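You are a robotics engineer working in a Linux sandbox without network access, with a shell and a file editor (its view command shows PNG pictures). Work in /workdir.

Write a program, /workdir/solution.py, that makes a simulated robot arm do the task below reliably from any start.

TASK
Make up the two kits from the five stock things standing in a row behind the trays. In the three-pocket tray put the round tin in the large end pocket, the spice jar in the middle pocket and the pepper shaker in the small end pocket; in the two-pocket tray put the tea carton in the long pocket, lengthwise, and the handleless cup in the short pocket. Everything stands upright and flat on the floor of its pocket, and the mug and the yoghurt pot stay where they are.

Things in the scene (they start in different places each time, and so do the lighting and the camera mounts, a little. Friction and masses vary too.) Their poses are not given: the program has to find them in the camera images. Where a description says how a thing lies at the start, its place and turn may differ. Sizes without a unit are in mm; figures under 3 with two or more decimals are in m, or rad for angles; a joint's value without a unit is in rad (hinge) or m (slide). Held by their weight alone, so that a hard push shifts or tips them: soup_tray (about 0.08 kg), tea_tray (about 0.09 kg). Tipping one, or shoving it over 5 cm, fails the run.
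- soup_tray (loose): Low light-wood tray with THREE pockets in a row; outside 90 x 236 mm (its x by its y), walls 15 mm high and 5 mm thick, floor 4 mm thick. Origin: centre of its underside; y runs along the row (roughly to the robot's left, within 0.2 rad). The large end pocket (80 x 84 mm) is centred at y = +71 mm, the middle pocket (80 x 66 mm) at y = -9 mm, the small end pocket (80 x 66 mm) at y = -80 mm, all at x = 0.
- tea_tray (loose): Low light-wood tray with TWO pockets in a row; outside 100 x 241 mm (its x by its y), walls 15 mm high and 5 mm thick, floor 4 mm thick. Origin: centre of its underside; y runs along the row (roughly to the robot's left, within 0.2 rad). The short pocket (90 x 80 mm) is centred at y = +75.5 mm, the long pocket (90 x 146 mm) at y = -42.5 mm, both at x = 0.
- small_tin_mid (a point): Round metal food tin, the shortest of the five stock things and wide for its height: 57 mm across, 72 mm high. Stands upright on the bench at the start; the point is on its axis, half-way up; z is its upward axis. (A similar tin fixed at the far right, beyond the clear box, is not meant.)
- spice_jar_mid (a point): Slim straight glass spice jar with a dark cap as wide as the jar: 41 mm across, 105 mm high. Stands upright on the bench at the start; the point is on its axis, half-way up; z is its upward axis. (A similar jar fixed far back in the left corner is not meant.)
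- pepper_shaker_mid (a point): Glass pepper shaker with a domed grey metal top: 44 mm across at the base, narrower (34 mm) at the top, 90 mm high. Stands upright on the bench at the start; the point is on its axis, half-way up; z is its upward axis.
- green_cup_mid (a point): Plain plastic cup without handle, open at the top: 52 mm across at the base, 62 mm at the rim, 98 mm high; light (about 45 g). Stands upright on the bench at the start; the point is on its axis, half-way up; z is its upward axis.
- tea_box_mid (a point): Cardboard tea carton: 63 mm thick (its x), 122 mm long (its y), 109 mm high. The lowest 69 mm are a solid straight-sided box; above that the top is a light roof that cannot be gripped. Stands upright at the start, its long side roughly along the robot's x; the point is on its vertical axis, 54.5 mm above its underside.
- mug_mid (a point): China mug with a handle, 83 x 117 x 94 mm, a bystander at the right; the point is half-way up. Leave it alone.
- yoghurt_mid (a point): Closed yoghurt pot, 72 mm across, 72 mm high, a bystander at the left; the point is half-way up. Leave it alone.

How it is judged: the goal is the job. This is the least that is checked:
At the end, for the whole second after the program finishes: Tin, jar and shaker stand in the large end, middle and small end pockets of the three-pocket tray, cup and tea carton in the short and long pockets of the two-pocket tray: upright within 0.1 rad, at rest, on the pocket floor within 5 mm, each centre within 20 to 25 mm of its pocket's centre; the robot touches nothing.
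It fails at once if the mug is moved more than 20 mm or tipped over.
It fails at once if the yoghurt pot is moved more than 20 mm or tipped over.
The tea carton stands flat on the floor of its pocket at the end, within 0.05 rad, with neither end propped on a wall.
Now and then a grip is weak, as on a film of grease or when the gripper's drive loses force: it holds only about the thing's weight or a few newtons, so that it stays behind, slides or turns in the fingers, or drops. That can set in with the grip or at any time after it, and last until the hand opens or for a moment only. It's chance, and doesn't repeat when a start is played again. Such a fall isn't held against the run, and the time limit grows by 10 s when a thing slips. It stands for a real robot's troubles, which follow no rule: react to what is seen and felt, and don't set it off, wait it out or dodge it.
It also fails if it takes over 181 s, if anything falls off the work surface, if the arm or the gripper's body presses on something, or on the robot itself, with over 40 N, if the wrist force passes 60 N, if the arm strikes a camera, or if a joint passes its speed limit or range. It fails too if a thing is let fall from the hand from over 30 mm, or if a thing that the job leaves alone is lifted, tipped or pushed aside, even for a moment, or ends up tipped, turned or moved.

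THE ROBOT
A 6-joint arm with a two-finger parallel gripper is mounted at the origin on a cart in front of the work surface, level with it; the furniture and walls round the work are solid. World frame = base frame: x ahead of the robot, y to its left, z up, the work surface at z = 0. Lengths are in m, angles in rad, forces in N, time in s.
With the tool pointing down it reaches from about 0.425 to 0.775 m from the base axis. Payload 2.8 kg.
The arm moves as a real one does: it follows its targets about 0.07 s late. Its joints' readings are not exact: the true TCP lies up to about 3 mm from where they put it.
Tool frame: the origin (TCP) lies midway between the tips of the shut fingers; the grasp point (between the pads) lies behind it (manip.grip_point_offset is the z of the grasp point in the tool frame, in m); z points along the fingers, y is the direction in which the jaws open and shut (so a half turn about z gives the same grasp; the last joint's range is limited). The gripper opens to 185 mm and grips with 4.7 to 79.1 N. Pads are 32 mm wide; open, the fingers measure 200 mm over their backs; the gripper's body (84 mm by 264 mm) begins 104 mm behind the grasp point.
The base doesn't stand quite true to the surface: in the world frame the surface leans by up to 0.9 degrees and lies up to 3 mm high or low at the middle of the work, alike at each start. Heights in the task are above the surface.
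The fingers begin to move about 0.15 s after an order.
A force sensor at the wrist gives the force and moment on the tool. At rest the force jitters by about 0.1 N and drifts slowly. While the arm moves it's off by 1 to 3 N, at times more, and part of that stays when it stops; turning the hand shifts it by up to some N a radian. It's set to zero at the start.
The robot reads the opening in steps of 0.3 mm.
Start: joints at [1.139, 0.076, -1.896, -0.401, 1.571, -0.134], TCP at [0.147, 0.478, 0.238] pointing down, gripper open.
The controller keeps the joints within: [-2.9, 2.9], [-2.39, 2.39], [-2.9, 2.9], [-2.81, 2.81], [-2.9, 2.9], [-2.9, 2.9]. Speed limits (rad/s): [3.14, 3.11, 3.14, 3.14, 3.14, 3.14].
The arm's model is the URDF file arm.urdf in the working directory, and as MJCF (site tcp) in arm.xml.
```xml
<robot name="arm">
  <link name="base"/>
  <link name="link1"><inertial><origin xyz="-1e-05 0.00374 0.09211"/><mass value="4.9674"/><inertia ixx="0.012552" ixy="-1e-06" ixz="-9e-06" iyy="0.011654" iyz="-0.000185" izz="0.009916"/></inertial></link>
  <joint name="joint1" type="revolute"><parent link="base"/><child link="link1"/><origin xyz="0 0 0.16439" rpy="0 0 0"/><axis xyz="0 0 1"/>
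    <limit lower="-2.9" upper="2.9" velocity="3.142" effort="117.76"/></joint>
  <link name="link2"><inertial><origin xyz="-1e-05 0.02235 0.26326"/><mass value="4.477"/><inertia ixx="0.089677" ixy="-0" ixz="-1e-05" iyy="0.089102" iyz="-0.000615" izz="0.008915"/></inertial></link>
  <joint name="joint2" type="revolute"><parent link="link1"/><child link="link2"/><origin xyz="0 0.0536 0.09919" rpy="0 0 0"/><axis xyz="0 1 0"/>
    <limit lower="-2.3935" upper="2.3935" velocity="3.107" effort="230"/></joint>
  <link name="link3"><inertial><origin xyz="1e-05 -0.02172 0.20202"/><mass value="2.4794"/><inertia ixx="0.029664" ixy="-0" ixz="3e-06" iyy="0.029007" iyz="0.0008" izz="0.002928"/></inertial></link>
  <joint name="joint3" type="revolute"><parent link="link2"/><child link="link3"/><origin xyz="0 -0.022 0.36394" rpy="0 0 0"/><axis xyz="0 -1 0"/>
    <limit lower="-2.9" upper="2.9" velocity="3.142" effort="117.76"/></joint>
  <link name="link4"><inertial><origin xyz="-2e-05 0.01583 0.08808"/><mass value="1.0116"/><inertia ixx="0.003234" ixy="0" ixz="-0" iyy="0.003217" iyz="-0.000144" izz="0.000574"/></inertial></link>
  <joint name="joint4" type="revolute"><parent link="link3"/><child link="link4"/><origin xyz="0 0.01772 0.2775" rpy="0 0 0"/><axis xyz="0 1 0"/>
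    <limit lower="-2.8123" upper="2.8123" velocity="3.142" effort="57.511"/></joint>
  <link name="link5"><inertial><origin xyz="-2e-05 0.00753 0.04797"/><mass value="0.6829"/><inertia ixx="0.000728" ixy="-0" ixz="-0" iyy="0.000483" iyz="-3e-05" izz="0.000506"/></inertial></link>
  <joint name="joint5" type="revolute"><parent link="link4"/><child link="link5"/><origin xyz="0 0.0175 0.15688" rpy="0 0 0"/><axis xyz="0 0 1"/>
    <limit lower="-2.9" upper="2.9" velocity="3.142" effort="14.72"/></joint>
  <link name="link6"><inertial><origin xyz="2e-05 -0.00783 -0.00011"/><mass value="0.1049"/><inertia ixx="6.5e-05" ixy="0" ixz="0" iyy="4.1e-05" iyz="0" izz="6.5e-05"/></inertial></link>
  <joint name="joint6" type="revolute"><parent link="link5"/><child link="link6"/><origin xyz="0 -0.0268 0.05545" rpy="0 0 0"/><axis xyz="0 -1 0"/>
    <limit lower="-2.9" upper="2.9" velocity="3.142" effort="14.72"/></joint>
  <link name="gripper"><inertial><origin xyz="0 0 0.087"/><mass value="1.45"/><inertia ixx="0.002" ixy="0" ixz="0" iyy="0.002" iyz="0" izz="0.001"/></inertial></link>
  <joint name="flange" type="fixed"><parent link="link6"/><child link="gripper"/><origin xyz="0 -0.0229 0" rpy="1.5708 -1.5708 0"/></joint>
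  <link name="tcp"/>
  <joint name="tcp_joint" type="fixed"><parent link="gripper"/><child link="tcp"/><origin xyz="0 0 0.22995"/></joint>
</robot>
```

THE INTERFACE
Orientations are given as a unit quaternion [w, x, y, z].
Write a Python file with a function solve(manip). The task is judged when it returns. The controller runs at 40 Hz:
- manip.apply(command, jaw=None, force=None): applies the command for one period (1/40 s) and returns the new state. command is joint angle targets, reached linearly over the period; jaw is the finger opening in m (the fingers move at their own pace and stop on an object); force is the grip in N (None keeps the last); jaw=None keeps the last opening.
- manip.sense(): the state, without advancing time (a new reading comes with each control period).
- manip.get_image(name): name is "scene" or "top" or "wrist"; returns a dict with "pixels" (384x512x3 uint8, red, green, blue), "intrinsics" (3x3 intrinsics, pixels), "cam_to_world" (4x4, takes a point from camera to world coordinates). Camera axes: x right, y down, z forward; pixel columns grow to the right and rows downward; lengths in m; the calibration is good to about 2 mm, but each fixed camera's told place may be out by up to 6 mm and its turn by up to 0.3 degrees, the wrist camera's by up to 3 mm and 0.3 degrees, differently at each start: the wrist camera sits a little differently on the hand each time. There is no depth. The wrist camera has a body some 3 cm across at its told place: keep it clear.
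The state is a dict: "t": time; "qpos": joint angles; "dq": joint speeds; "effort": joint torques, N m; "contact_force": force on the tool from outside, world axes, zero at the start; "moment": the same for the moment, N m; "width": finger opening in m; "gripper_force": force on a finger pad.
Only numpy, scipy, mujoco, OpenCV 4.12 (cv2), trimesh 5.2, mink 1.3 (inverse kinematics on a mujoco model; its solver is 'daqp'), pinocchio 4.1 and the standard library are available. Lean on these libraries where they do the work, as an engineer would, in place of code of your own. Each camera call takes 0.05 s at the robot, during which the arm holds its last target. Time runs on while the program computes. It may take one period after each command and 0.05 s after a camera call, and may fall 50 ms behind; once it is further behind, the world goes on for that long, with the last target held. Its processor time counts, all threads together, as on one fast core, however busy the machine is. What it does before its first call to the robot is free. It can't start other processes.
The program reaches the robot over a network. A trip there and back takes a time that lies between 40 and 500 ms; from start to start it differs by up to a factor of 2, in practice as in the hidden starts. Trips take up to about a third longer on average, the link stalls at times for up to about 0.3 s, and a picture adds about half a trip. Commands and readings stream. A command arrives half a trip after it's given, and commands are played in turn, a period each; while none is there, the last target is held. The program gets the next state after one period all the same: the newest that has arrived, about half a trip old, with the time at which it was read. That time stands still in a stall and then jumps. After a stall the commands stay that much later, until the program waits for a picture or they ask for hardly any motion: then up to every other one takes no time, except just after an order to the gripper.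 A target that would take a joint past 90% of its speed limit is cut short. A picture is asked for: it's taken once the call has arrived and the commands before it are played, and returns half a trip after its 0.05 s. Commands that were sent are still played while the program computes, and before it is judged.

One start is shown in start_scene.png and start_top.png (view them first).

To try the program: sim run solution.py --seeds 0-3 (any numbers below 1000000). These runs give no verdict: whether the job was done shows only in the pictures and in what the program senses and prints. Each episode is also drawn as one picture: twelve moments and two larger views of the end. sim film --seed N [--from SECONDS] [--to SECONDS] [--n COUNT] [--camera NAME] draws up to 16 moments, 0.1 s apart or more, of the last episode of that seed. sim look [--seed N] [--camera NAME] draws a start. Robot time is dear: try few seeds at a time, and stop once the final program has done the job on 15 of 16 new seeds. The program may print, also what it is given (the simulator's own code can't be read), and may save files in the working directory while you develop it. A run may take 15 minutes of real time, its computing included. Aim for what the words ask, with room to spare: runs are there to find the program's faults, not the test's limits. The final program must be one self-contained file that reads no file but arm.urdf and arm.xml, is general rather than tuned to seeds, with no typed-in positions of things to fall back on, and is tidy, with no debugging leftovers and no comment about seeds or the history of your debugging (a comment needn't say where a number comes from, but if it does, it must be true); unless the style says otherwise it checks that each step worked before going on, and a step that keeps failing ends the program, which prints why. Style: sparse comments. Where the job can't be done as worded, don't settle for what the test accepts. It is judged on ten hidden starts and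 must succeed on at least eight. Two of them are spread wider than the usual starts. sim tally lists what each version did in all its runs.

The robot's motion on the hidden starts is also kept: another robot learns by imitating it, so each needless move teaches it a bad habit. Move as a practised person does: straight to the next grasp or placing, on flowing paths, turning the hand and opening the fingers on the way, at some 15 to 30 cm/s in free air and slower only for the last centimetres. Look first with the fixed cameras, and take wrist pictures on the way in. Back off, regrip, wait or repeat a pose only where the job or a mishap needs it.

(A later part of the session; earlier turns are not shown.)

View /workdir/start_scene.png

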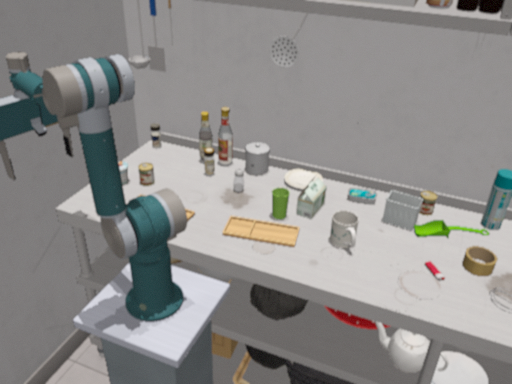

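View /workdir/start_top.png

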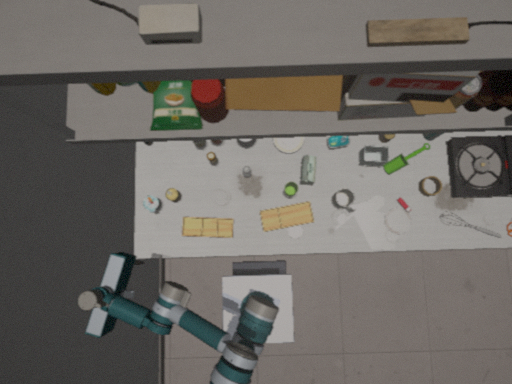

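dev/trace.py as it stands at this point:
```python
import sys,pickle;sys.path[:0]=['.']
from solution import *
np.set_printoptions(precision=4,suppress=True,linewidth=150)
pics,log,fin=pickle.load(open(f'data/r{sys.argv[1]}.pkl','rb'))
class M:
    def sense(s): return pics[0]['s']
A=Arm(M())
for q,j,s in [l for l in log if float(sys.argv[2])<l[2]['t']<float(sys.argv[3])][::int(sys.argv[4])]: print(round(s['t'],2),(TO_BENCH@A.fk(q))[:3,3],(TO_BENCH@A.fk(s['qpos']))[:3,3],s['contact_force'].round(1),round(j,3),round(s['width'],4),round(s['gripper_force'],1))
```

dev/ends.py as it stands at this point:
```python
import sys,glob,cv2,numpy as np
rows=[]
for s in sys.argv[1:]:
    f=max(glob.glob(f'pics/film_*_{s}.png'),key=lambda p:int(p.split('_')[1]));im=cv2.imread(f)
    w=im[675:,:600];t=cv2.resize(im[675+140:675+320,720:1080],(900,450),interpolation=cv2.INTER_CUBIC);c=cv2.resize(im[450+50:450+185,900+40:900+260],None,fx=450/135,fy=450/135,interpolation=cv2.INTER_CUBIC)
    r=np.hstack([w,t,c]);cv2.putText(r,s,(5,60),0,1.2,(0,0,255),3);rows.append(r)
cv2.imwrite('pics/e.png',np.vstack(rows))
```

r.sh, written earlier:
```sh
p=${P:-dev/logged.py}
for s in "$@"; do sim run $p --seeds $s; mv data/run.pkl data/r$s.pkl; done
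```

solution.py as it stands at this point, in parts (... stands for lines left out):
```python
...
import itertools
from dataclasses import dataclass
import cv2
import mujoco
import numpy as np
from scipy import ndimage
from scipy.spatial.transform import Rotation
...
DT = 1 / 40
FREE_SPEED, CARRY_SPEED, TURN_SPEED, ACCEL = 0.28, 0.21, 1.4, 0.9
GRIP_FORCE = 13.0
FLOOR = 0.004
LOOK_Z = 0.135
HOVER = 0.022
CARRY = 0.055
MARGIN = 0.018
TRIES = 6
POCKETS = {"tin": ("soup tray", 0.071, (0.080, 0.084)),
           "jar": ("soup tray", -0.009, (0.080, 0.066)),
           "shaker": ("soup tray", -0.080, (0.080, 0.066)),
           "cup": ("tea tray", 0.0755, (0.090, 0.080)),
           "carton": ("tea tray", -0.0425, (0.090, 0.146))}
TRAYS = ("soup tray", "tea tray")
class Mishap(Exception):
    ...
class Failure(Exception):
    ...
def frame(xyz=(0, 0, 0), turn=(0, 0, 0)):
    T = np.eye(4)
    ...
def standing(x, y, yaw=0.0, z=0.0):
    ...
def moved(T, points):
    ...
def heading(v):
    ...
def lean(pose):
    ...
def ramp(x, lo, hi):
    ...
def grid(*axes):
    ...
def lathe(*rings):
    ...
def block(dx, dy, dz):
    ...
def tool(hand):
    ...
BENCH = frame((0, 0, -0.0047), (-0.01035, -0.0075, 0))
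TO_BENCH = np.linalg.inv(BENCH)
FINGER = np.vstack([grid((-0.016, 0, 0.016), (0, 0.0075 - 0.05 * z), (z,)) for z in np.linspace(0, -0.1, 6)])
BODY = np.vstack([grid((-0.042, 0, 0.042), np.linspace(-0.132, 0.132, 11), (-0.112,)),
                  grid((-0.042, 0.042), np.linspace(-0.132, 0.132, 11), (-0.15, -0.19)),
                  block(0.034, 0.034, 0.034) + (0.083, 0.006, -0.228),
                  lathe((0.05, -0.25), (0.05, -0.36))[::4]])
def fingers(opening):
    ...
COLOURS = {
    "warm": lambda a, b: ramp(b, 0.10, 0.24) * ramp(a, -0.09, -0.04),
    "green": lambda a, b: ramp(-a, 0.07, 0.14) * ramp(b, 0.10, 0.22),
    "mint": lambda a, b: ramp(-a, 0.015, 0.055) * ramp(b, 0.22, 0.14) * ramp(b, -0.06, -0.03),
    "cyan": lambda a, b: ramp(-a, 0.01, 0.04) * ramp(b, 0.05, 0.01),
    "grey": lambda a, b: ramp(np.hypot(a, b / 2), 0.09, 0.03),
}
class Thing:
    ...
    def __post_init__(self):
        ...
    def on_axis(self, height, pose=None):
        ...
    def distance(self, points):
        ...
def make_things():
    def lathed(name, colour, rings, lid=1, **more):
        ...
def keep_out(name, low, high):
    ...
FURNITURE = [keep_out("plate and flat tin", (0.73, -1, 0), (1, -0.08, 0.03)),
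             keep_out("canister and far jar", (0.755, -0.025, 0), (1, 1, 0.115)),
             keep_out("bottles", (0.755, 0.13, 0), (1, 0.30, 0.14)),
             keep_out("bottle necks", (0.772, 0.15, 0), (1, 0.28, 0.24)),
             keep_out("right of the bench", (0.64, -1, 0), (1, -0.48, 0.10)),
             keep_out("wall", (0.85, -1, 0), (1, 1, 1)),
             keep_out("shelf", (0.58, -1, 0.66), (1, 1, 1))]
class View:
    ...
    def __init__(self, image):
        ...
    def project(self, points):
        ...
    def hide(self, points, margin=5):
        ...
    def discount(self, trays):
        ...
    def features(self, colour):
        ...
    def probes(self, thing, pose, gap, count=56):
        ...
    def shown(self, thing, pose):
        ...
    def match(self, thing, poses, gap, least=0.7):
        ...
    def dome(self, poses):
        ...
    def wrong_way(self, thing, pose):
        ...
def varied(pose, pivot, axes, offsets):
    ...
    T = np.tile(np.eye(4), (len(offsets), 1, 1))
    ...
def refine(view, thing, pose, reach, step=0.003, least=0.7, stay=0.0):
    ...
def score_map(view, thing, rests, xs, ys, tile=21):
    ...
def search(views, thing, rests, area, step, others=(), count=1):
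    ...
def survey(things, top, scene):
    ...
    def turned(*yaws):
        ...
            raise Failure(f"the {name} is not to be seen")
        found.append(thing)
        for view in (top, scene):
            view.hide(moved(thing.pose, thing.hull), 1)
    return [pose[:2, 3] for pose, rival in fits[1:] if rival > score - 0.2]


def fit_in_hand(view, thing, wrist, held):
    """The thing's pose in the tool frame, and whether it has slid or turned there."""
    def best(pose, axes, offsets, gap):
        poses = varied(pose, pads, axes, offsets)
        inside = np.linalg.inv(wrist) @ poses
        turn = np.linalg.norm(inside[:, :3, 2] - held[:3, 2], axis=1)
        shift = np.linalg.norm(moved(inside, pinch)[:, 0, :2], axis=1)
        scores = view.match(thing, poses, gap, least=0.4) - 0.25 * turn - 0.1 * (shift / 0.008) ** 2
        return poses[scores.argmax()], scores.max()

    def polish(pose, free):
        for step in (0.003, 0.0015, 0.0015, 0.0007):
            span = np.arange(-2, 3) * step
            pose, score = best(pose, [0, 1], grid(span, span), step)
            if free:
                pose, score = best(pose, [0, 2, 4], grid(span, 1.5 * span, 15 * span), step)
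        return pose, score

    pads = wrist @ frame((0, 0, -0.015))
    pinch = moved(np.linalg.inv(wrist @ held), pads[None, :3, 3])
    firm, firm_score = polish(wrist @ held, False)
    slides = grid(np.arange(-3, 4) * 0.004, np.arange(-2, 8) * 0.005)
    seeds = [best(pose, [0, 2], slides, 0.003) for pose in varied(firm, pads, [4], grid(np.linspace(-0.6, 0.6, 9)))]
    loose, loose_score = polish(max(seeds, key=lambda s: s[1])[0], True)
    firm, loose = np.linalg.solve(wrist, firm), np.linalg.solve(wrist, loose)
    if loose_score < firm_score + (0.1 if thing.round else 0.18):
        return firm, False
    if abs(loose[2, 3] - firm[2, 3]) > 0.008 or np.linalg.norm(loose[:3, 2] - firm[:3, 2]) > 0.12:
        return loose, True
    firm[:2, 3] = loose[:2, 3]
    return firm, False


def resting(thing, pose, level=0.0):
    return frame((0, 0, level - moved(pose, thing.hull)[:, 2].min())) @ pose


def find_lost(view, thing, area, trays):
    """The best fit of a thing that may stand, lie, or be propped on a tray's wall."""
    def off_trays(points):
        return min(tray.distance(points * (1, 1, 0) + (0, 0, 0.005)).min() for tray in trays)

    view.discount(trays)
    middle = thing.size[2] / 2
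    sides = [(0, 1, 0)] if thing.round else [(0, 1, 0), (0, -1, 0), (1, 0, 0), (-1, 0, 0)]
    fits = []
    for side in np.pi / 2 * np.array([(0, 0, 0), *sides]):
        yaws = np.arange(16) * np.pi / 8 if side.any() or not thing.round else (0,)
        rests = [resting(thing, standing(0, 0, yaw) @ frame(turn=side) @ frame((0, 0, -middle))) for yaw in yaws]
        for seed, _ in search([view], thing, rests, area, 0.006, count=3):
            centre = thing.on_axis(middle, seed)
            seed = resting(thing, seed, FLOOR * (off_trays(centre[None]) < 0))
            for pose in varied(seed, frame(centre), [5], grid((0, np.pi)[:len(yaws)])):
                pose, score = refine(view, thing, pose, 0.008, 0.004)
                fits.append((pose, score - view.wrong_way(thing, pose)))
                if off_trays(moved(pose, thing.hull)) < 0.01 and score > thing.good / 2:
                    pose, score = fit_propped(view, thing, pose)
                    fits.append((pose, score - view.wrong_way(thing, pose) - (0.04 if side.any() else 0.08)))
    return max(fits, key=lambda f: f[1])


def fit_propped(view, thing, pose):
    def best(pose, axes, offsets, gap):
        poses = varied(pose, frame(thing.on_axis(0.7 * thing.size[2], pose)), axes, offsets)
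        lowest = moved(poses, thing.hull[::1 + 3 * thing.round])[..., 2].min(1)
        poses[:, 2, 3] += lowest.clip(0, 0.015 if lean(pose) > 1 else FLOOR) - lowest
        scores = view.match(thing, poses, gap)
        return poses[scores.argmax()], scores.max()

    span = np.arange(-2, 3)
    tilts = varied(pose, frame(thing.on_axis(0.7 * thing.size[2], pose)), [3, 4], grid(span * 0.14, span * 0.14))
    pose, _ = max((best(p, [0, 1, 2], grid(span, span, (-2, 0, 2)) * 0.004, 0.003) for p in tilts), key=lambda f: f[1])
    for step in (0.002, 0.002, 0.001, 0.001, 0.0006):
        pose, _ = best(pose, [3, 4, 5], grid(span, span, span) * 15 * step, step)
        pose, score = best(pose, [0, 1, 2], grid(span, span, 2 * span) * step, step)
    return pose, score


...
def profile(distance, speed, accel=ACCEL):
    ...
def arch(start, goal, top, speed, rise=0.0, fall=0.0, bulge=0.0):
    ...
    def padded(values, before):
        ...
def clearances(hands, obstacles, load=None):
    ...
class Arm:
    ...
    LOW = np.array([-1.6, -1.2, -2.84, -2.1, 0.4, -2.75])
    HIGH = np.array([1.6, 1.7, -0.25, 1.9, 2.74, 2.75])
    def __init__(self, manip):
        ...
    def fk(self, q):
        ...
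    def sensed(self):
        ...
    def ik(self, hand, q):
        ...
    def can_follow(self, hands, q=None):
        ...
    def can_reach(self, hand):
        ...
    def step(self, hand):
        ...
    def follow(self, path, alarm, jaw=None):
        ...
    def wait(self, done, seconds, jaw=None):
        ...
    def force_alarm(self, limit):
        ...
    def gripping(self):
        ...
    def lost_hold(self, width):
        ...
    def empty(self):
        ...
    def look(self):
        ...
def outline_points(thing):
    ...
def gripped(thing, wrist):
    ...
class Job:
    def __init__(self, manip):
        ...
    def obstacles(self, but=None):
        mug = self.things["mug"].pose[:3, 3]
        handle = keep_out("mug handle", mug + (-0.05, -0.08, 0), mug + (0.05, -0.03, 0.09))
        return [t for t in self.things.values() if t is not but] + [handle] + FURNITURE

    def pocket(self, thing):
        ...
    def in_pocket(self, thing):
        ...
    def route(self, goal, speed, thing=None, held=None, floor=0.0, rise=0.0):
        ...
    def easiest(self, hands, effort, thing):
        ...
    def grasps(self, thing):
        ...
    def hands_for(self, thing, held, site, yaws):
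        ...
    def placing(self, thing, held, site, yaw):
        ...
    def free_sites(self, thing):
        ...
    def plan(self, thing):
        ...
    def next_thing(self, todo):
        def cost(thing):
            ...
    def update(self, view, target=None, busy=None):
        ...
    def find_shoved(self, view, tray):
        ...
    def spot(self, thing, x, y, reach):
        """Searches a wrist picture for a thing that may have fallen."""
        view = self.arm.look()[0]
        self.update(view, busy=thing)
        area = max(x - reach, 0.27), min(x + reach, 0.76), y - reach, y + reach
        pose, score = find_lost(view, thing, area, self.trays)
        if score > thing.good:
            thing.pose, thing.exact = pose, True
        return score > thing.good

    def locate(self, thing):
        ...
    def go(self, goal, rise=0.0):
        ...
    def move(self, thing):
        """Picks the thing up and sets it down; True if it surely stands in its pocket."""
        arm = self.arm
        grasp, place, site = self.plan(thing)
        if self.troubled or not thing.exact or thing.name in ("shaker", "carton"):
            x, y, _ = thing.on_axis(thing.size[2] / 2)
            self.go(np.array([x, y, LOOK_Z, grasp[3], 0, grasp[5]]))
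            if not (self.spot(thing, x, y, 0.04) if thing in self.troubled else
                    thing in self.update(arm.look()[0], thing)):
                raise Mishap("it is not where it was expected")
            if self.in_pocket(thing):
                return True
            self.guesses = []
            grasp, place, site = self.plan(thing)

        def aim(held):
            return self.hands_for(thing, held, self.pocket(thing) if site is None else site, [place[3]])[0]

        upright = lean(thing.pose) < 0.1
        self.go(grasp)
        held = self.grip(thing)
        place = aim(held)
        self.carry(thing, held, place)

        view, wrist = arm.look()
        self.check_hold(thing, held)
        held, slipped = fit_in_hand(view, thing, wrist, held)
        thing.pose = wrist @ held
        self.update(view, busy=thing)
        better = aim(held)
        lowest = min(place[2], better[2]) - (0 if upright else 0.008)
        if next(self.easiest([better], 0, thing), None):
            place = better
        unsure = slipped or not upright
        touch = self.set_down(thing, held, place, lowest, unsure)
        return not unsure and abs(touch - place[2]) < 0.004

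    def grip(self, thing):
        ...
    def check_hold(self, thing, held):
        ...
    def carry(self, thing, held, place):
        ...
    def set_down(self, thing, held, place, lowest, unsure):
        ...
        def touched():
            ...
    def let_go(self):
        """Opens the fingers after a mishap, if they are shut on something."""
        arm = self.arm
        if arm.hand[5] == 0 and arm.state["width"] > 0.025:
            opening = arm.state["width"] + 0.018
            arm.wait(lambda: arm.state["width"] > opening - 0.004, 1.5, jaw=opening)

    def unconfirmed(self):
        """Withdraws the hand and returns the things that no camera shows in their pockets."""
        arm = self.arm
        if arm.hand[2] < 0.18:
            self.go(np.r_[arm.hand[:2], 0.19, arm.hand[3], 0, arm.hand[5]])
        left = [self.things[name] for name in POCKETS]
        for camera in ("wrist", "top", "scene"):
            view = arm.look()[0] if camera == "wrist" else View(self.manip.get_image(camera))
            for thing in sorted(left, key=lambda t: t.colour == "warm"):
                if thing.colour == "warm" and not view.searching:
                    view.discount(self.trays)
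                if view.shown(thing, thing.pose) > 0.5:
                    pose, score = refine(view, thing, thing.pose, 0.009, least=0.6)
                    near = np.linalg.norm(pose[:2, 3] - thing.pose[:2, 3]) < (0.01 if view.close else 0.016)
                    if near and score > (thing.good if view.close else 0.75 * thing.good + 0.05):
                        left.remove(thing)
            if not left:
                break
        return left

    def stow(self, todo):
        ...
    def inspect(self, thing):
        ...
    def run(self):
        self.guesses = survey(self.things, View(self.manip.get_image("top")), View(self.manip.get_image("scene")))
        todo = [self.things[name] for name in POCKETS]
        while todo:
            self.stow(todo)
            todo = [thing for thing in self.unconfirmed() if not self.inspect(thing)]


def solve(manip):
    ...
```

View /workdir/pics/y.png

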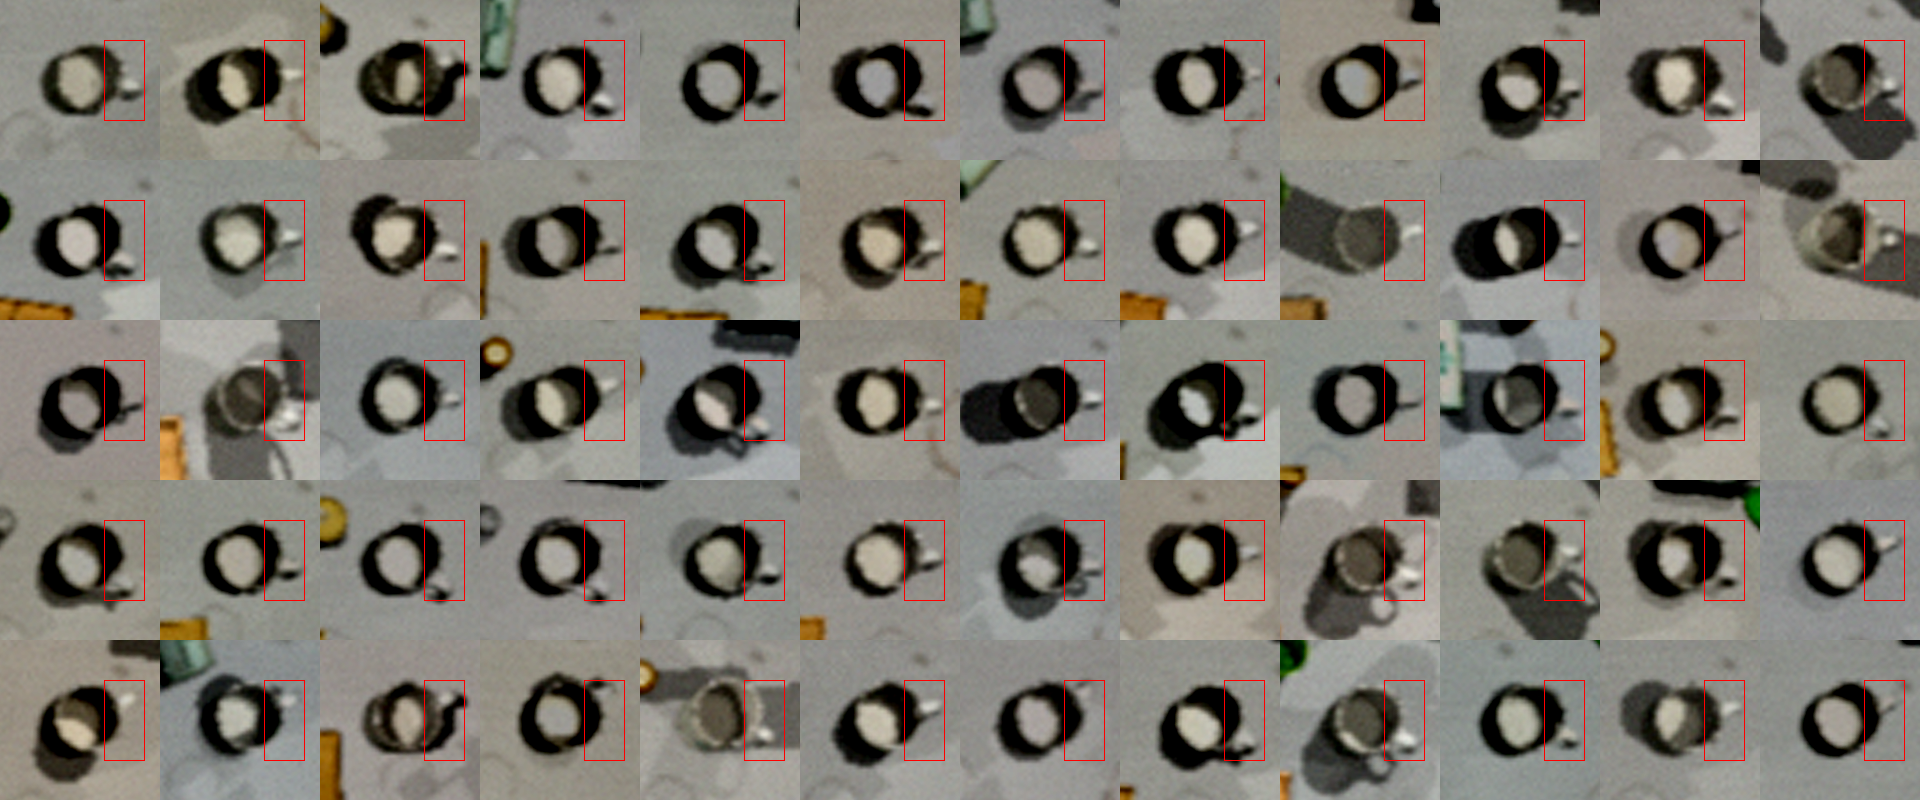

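```bash
cd /workdir && export OMP_NUM_THREADS=1 && python - <<'E'
s=open('solution.py').read()
def r(a,b):
    global s
    assert s.count(a)==1,a
    s=s.replace(a,b)
r("mug + (-0.05, -0.08, 0), mug + (0.05, -0.03, 0.09))","mug + (-0.06, -0.08, 0), mug + (0.06, -0.025, 0.09))")
a=s.index("def find_lost(");b=s.index("def fit_propped(")
s=s[:a]+'''def find_lost(view, thing, area, trays, placed):
    """The best fit of a thing that may stand, lie, or be propped on a tray's wall.

    If it has been placed, a clear fit at that place spares the search."""
    def off_trays(points):
        return min(tray.distance(points * (1, 1, 0) + (0, 0, 0.005)).min() for tray in trays)

    def fits_near(seed):
        pose, score = refine(view, thing, seed, 0.008, 0.004)
        yield pose, score - view.wrong_way(thing, pose)
        if off_trays(moved(pose, thing.hull)) < 0.01 and score > thing.good / 2:
            pose, score = fit_propped(view, thing, pose)
            yield pose, score - view.wrong_way(thing, pose) - (0.04 if lean(seed) > 1 else 0.08)

    view.discount(trays)
    fits = list(fits_near(standing(*thing.pose[:2, 3], heading(thing.pose[:, 0]), FLOOR))) if placed else []
    if any(score > thing.good + 0.18 for _, score in fits):
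        return max(fits, key=lambda f: f[1])
    middle = thing.size[2] / 2
    sides = [(0, 1, 0)] if thing.round else [(0, 1, 0), (0, -1, 0), (1, 0, 0), (-1, 0, 0)]
    for side in np.pi / 2 * np.array([(0, 0, 0), *sides]):
        yaws = np.arange(16) * np.pi / 8 if side.any() or not thing.round else (0,)
        rests = [resting(thing, standing(0, 0, yaw) @ frame(turn=side) @ frame((0, 0, -middle))) for yaw in yaws]
        for seed, _ in search([view], thing, rests, area, 0.006, count=3):
            centre = thing.on_axis(middle, seed)
            seed = resting(thing, seed, FLOOR * (off_trays(centre[None]) < 0))
            for pose in varied(seed, frame(centre), [5], grid((0, np.pi)[:len(yaws)])):
                fits += fits_near(pose)
    return max(fits, key=lambda f: f[1])


'''+s[b:]
r("find_lost(view, thing, area, self.trays)","find_lost(view, thing, area, self.trays, self.in_pocket(thing))")
open('solution.py','w').write(s)
E
cat >> dev/logged.py <<'E'
def _wrap(name,fmt,owner=None):
    f=getattr(owner,name) if owner else globals()[name]
    def g(*a,**k):
        t0=time.process_time();r=f(*a,**k);print(' ',name,round(JOB[0].arm.state['t'],1),f'cpu {time.process_time()-t0:.2f}',fmt(a,r));return r
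    setattr(owner,name,g) if owner else globals().__setitem__(name,g)
_wrap('find_lost',lambda a,r:(a[1].name,a[4],r[0][:3,2:].T.round(3).tolist(),round(float(r[1]),2)))
_wrap('fit_in_hand',lambda a,r:(a[1].name,r[1],(r[0]-a[3])[:3,2:].T.round(3).tolist()))
_wrap('set_down',lambda a,r:round((r-a[3][2])*1e3,1),Job)
_wrap('unconfirmed',lambda a,r:[t.name for t in r],Job)
E
sh dev/r.sh 100
```

```text
seed 100: ran (42.8 s, 1.2 s of it while the program computed)
  peaks (forces smoothed over 0.04 s; joint_speed as a share of its limit): {'wrist_N': 13.38, 'joint_speed': 0.39}
  printed:
      fit_in_hand 7.6 cpu 0.01 ('tin', False, [[0.0, -0.0, -0.0], [-0.001, 0.001, -0.0]])
      set_down 8.9 cpu 0.04 -0.1
      fit_in_hand 14.1 cpu 0.02 ('shaker', False, [[0.0, 0.0, 0.0], [-0.002, 0.001, 0.0]])
      set_down 15.4 cpu 0.05 -0.2
      fit_in_hand 21.6 cpu 0.02 ('carton', False, [[0.0, -0.0, 0.0], [-0.001, 0.001, 0.0]])
      set_down 22.8 cpu 0.05 0.2
      fit_in_hand 29.2 cpu 0.01 ('cup', False, [[0.0, 0.0, 0.0], [-0.003, 0.001, 0.0]])
      set_down 30.5 cpu 0.04 inf
      find_lost 31.9 cpu 0.08 ('cup', np.True_, [[0.017, -0.013, 1.0], [0.415, -0.185, 0.001]], 0.79)
      fit_in_hand 38.4 cpu 0.02 ('jar', False, [[-0.0, -0.0, 0.0], [-0.001, 0.001, -0.0]])
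      set_down 39.7 cpu 0.05 -0.3
      unconfirmed 41.0 cpu 0.16 []
    Both kits are made up.
seed 100 drawn, picture: /workdir/pics/film_86_100.png
1 run
```

```bash
cd /workdir && export OMP_NUM_THREADS=1 && python dev/trace.py 100 26.0 31.2 4; echo; python dev/trace.py 21 29.6 31.2 3; echo;  python dev/trace.py 52 17.8 19.4 3
```

```text
26.01 [ 0.6013 -0.3128  0.066 ] [ 0.603  -0.3115  0.0763] [ 0.   1.  -1.8] 0.092 0.0919 0.0
26.1 [ 0.6013 -0.3128  0.066 ] [ 0.6026 -0.3116  0.0691] [-0.9 -0.   0.1] 0.0 0.0919 0.0
26.21 [ 0.6013 -0.3128  0.066 ] [ 0.6022 -0.3122  0.0662] [-1.4  0.8 -0.1] 0.0 0.0919 0.0
26.31 [ 0.6013 -0.3128  0.066 ] [ 0.6021 -0.3127  0.0662] [-1.1  0.7  0.5] 0.0 0.0919 0.0
26.41 [ 0.6013 -0.3128  0.066 ] [ 0.6018 -0.3128  0.066 ] [-1.   0.6  0.2] 0.0 0.0857 0.0
26.51 [ 0.6013 -0.3128  0.066 ] [ 0.6015 -0.3128  0.0658] [-0.9  0.6  0.2] 0.0 0.0686 0.0
26.61 [ 0.6013 -0.3128  0.0663] [ 0.6014 -0.3129  0.0657] [-0.8  0.8  0.7] 0.0 0.0593 13.0
26.71 [ 0.6013 -0.3128  0.0695] [ 0.6014 -0.3129  0.0657] [-0.9  1.   1. ] 0.0 0.0593 13.0
26.81 [ 0.6013 -0.3128  0.0778] [ 0.6014 -0.3128  0.0656] [-1.  1.  1.] 0.0 0.0593 13.0
26.91 [ 0.6013 -0.3127  0.0911] [ 0.6014 -0.3129  0.066 ] [-0.5  0.3 -0.8] 0.0 0.0593 13.0
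27.02 [ 0.6007 -0.3084  0.1074] [ 0.599  -0.3113  0.0695] [-1.   1.7 -1.5] 0.0 0.0593 13.0
27.11 [ 0.5982 -0.2949  0.1233] [ 0.5985 -0.3111  0.0797] [ 0.2  0.9 -0.9] 0.0 0.0593 13.0
27.15 [ 0.5931 -0.2744  0.1355] [ 0.5989 -0.3113  0.0864] [-0.5 -0.2 -1. ] 0.0 0.0593 13.0
27.31 [ 0.5858 -0.254   0.1425] [ 0.5985 -0.3066  0.1152] [-3.5  1.5  0.2] 0.0 0.0593 13.0
27.41 [ 0.5768 -0.2359  0.1446] [ 0.5985 -0.2977  0.128 ] [-0.2 -0.7 -0.3] 0.0 0.0593 13.0
27.5 [ 0.5661 -0.2203  0.1447] [ 0.5935 -0.2791  0.1369] [-1.5  0.5 -1.2] 0.0 0.0593 13.0
27.61 [ 0.5537 -0.2071  0.1447] [ 0.5846 -0.2551  0.1442] [-1.8  2.5  0.3] 0.0 0.0593 13.0
27.71 [ 0.5396 -0.1963  0.1447] [ 0.5756 -0.2368  0.1463] [-0.1  0.9 -0.9] 0.0 0.0593 13.0
27.81 [ 0.5238 -0.1879  0.1447] [ 0.5644 -0.2211  0.1456] [-0.4  1.2  0.4] 0.0 0.0593 13.0
27.91 [ 0.5063 -0.1819  0.1447] [ 0.5518 -0.208   0.1451] [-1.4  1.3  0.5] 0.0 0.0593 13.0
28.01 [ 0.4872 -0.1783  0.1447] [ 0.5376 -0.1974  0.1451] [ 0.6 -0.3 -0.2] 0.0 0.0593 13.0
28.1 [ 0.4663 -0.1772  0.1446] [ 0.5232 -0.1897  0.1451] [-0.9  0.2 -0.3] 0.0 0.0593 13.0
28.21 [ 0.4442 -0.1785  0.1425] [ 0.5048 -0.1815  0.1451] [-0.1  0.8 -1. ] 0.0 0.0593 13.0
28.31 [ 0.4263 -0.1809  0.1354] [ 0.4857 -0.1775  0.1451] [-0.5  1.7 -0.1] 0.0 0.0593 13.0
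28.41 [ 0.4175 -0.1826  0.1235] [ 0.4648 -0.1766  0.1451] [-1.1  2.2 -1.3] 0.0 0.0593 13.0
28.51 [ 0.4163 -0.1828  0.1096] [ 0.4434 -0.1784  0.1434] [-1.9  0.3 -0.6] 0.0 0.0593 13.0
28.61 [ 0.4163 -0.1828  0.0988] [ 0.4263 -0.1811  0.1367] [-1.9  0.4  1.4] 0.0 0.0593 13.0
28.71 [ 0.4163 -0.1829  0.093 ] [ 0.4185 -0.1832  0.1264] [-2.2  0.8 -0.1] 0.0 0.0593 13.0
28.81 [ 0.4163 -0.1829  0.0917] [ 0.4171 -0.1834  0.1124] [-0.3  1.5 -2. ] 0.0 0.0593 13.0
29.27 [ 0.4167 -0.1841  0.0912] [ 0.4171 -0.1833  0.0934] [-0.8  1.3 -0.2] 0.0 0.0593 13.0
29.38 [ 0.4172 -0.1859  0.0874] [ 0.4168 -0.1831  0.0928] [-0.5  1.5 -0.7] 0.0 0.0593 13.0
29.48 [ 0.4172 -0.186   0.0804] [ 0.4164 -0.1834  0.092 ] [-1.   1.7 -0.2] 0.0 0.0593 13.0
29.57 [ 0.4172 -0.186   0.0746] [ 0.4167 -0.1853  0.0896] [-1.6  1.3  0.3] 0.0 0.0593 13.0
29.68 [ 0.4172 -0.186   0.0721] [ 0.4183 -0.1871  0.0846] [-1.1  0.5  0.7] 0.0 0.0593 13.0
29.77 [ 0.4172 -0.186   0.0707] [ 0.4174 -0.1866  0.0771] [-0.8  0.2 -0.3] 0.0 0.0593 13.0
29.88 [ 0.4172 -0.186   0.0693] [ 0.4165 -0.186   0.0719] [-0.9  1.3 -1.2] 0.0 0.0593 13.0
29.98 [ 0.4172 -0.186   0.0682] [ 0.417  -0.1863  0.0709] [-0.9  1.6 -0.3] 0.0 0.0593 13.0
30.07 [ 0.4172 -0.186   0.068 ] [ 0.4174 -0.1865  0.0704] [-0.8  1.4 -0.1] 0.0 0.0593 13.0
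30.18 [ 0.4172 -0.186   0.068 ] [ 0.4175 -0.1865  0.0692] [-1.   1.6  1. ] 0.0 0.0593 13.0
30.27 [ 0.4172 -0.186   0.068 ] [ 0.4173 -0.1862  0.0681] [-0.9  1.7  0.7] 0.08 0.0591 13.0
30.38 [ 0.4172 -0.186   0.068 ] [ 0.4172 -0.1862  0.068 ] [-1.   1.3  0.5] 0.08 0.0591 13.0
30.48 [ 0.4172 -0.186   0.068 ] [ 0.4172 -0.1862  0.068 ] [-0.9  1.4  0.5] 0.08 0.0591 13.0
30.57 [ 0.4172 -0.186   0.0687] [ 0.4172 -0.1862  0.068 ] [-1.   1.4  0.5] 0.08 0.0591 13.0
30.68 [ 0.4172 -0.186   0.0732] [ 0.4172 -0.1862  0.068 ] [-0.9  1.4  0.2] 0.08 0.0692 0.0
30.77 [ 0.4172 -0.186   0.083 ] [ 0.4172 -0.1862  0.068 ] [-0.8  1.4  0.3] 0.08 0.0787 0.0
30.88 [ 0.4172 -0.186   0.098 ] [ 0.4159 -0.1854  0.0682] [-0.9  0.3 -0.3] 0.08 0.0798 0.0
30.98 [ 0.4172 -0.186   0.118 ] [ 0.4131 -0.1836  0.0728] [-1.7  1.2 -1.9] 0.08 0.08 0.0
31.07 [ 0.4172 -0.186   0.14  ] [ 0.4132 -0.1837  0.0853] [-1.   1.1 -0.2] 0.08 0.08 0.0
31.18 [ 0.4158 -0.1852  0.16  ] [ 0.4134 -0.184   0.103 ] [-2.1  1.7  0.2] 0.08 0.08 0.0

29.62 [ 0.5304 -0.3827  0.066 ] [ 0.5305 -0.3833  0.066 ] [ 0.3 -0.3  0.7] 0.0 0.0919 0.0
29.7 [ 0.5304 -0.3827  0.066 ] [ 0.5306 -0.3833  0.066 ] [ 0.3 -0.6  0. ] 0.0 0.0919 0.0
29.77 [ 0.5304 -0.3827  0.066 ] [ 0.5305 -0.3832  0.0659] [ 0.3 -0.6  0.1] 0.0 0.0868 0.0
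29.85 [ 0.5304 -0.3827  0.066 ] [ 0.5304 -0.3831  0.0657] [-0.  -0.3  0.2] 0.0 0.0746 0.0
29.92 [ 0.5304 -0.3827  0.066 ] [ 0.5303 -0.383   0.0656] [-0.2  0.2  0.8] 0.0 0.0624 0.4
30.0 [ 0.5304 -0.3827  0.0663] [ 0.5303 -0.3829  0.0656] [ 0.2 -0.5  0.8] 0.0 0.0601 13.0
30.07 [ 0.5304 -0.3827  0.0682] [ 0.5303 -0.3829  0.0655] [ 0.1 -0.6  1.1] 0.0 0.0601 13.0
30.15 [ 0.5304 -0.3827  0.0731] [ 0.5303 -0.3829  0.0655] [ 0.1 -0.3  0.6] 0.0 0.0601 11.5
30.23 [ 0.5304 -0.3827  0.0808] [ 0.5303 -0.3829  0.0657] [-0.  -0.  -1.6] 0.0 0.0601 10.2
30.31 [ 0.5304 -0.3827  0.0913] [ 0.5297 -0.3824  0.0674] [ 0.5 -0.7 -1.4] 0.0 0.0601 10.2
30.38 [ 0.5303 -0.3823  0.1036] [ 0.5281 -0.381   0.0706] [-0.8 -1.  -2.3] 0.0 0.0601 10.2
30.45 [ 0.5289 -0.3794  0.1161] [ 0.5277 -0.3806  0.079 ] [ 0.1 -0.5 -1.2] 0.0 0.0601 10.2
30.52 [ 0.5257 -0.3723  0.1286] [ 0.5282 -0.3812  0.091 ] [ 0.6 -1.7 -1.2] 0.0 0.0601 10.2
30.6 [ 0.5207 -0.361   0.1411] [ 0.5282 -0.3812  0.1043] [ 1.  -2.4  0.2] 0.0 0.0601 10.2
30.68 [ 0.5145 -0.3472  0.1536] [ 0.5268 -0.3789  0.1177] [-0.3 -2.4 -2.1] 0.0 0.0601 10.2
30.76 [ 0.5081 -0.333   0.1662] [ 0.5247 -0.3722  0.1344] [ 1.5 -2.6 -0.5] 0.0 0.0601 10.2
30.82 [ 0.5017 -0.3189  0.178 ] [ 0.5201 -0.3617  0.146 ] [-0.1 -0.9  0.1] 0.0 0.0601 10.2
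30.9 [ 0.4953 -0.3047  0.1877] [ 0.5135 -0.3471  0.1582] [ 0.  -1.8  1.6] 0.0 0.0601 10.2
30.98 [ 0.4889 -0.2905  0.1944] [ 0.507  -0.3323  0.1707] [-1.5 -0.8  1.3] 0.0 0.0601 10.2
31.04 [ 0.4826 -0.2763  0.1982] [ 0.5016 -0.3197  0.1815] [-0.2 -1.1  0.9] 0.0 0.0601 10.2
31.12 [ 0.4762 -0.2621  0.1995] [ 0.4951 -0.3042  0.1926] [ 0.4 -0.1  0.9] 0.0 0.0601 10.2

17.82 [0.6512 0.0386 0.066 ] [0.651  0.0388 0.0664] [ 0.5  0.4 -0.4] 0.0 0.0919 0.0
17.9 [0.6512 0.0386 0.066 ] [0.6514 0.0387 0.0666] [0.4 0.3 0.1] 0.0 0.0919 0.0
17.98 [0.6512 0.0386 0.066 ] [0.6515 0.0387 0.0667] [ 0.4  0.3 -0.1] 0.0 0.0868 0.0
18.05 [0.6512 0.0386 0.066 ] [0.6515 0.0387 0.0668] [0.3 0.3 0. ] 0.0 0.0746 0.0
18.12 [0.6512 0.0386 0.066 ] [0.6516 0.0387 0.0668] [ 0.4  0.3 -0.1] 0.0 0.0609 0.0
18.2 [0.6512 0.0386 0.0662] [0.6516 0.0387 0.0668] [ 0.1  0.4 -0.2] 0.0 0.0591 13.0
18.27 [0.6512 0.0386 0.0681] [0.6516 0.0387 0.0668] [0.1 0.7 1.8] 0.0 0.0591 13.0
18.34 [0.6512 0.0386 0.0727] [0.6517 0.0387 0.0668] [-0.2  0.8  3.1] 0.0 0.0591 12.9
18.42 [0.6512 0.0386 0.0801] [0.6517 0.0387 0.0668] [-0.3  0.9  3.1] 0.0 0.0591 12.9
18.49 [0.6511 0.0387 0.0902] [0.6517 0.0387 0.0668] [0.6 1.1 3.9] 0.0 0.0591 12.9
18.57 [0.6495 0.0398 0.1016] [0.6487 0.0388 0.0673] [ 0.4  0.6 -1.6] 0.0 0.0591 13.0
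18.65 [0.6442 0.0434 0.1117] [0.6468 0.0388 0.0727] [-0.1  0.  -3.4] 0.0 0.0591 13.0
18.73 [0.635  0.0498 0.119 ] [0.6476 0.0387 0.0837] [ 0.4 -0.6 -1.5] 0.0 0.0591 13.0
18.79 [0.623  0.0586 0.1236] [0.6476 0.0389 0.095 ] [ 0.9 -1.   0.6] 0.0 0.0591 13.0
18.88 [0.6104 0.0681 0.1255] [0.6456 0.0416 0.1096] [ 0.7 -0.6  0.8] 0.0 0.0591 13.0
18.94 [0.598  0.0779 0.1258] [0.6405 0.0466 0.1191] [ 2.6 -1.3  1.9] 0.0 0.0591 13.0
19.02 [0.586  0.0879 0.1258] [0.6263 0.056  0.124 ] [ 0.6 -1.1  0.1] 0.0 0.0591 13.0
19.1 [0.5741 0.098  0.1258] [0.6125 0.0659 0.1256] [-1.3 -0.2  0.5] 0.0 0.0591 13.0
19.18 [0.5625 0.1085 0.1258] [0.5997 0.0759 0.1257] [-1.2 -0.8  0.5] 0.0 0.0591 13.0
19.25 [0.5512 0.1191 0.1258] [0.5872 0.086  0.1252] [ 0.7 -0.6 -0.4] 0.0 0.0591 13.0
19.32 [0.5402 0.1299 0.1258] [0.5752 0.0963 0.125 ] [ 0.8  0.7 -0.1] 0.0 0.0591 13.0
```

```bash
cd /workdir && awk 'length>120' solution.py; md5sum solution.py; sim run solution.py --seeds 200-203 && python dev/ends.py 200 201 202 203
```

View /workdir/pics/e.png

```text
808b57ef23bc6052ff8c2b7ea7b101d0  solution.py
seed 200: ran (48.94 s, 1.39 s of it while the program computed)
  peaks (forces smoothed over 0.04 s; joint_speed as a share of its limit): {'wrist_N': 31.76, 'joint_speed': 0.4}
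  printed:
    Both kits are made up.
seed 201: ran (40.53 s, 1.25 s of it while the program computed)
  peaks (forces smoothed over 0.04 s; joint_speed as a share of its limit): {'wrist_N': 23.1, 'joint_speed': 0.53}
  printed:
    Both kits are made up.
seed 202: ran (43.26 s, 1.18 s of it while the program computed)
  peaks (forces smoothed over 0.04 s; joint_speed as a share of its limit): {'wrist_N': 12.15, 'joint_speed': 0.43}
  printed:
    Both kits are made up.
seed 203: ran (39.25 s, 1.23 s of it while the program computed)
  peaks (forces smoothed over 0.04 s; joint_speed as a share of its limit): {'wrist_N': 17.53, 'joint_speed': 0.48}
  printed:
    Both kits are made up.
seed 200 drawn, picture: /workdir/pics/film_90_200.png
seed 201 drawn, picture: /workdir/pics/film_90_201.png
seed 202 drawn, picture: /workdir/pics/film_90_202.png
seed 203 drawn, picture: /workdir/pics/film_90_203.png
4 run
```

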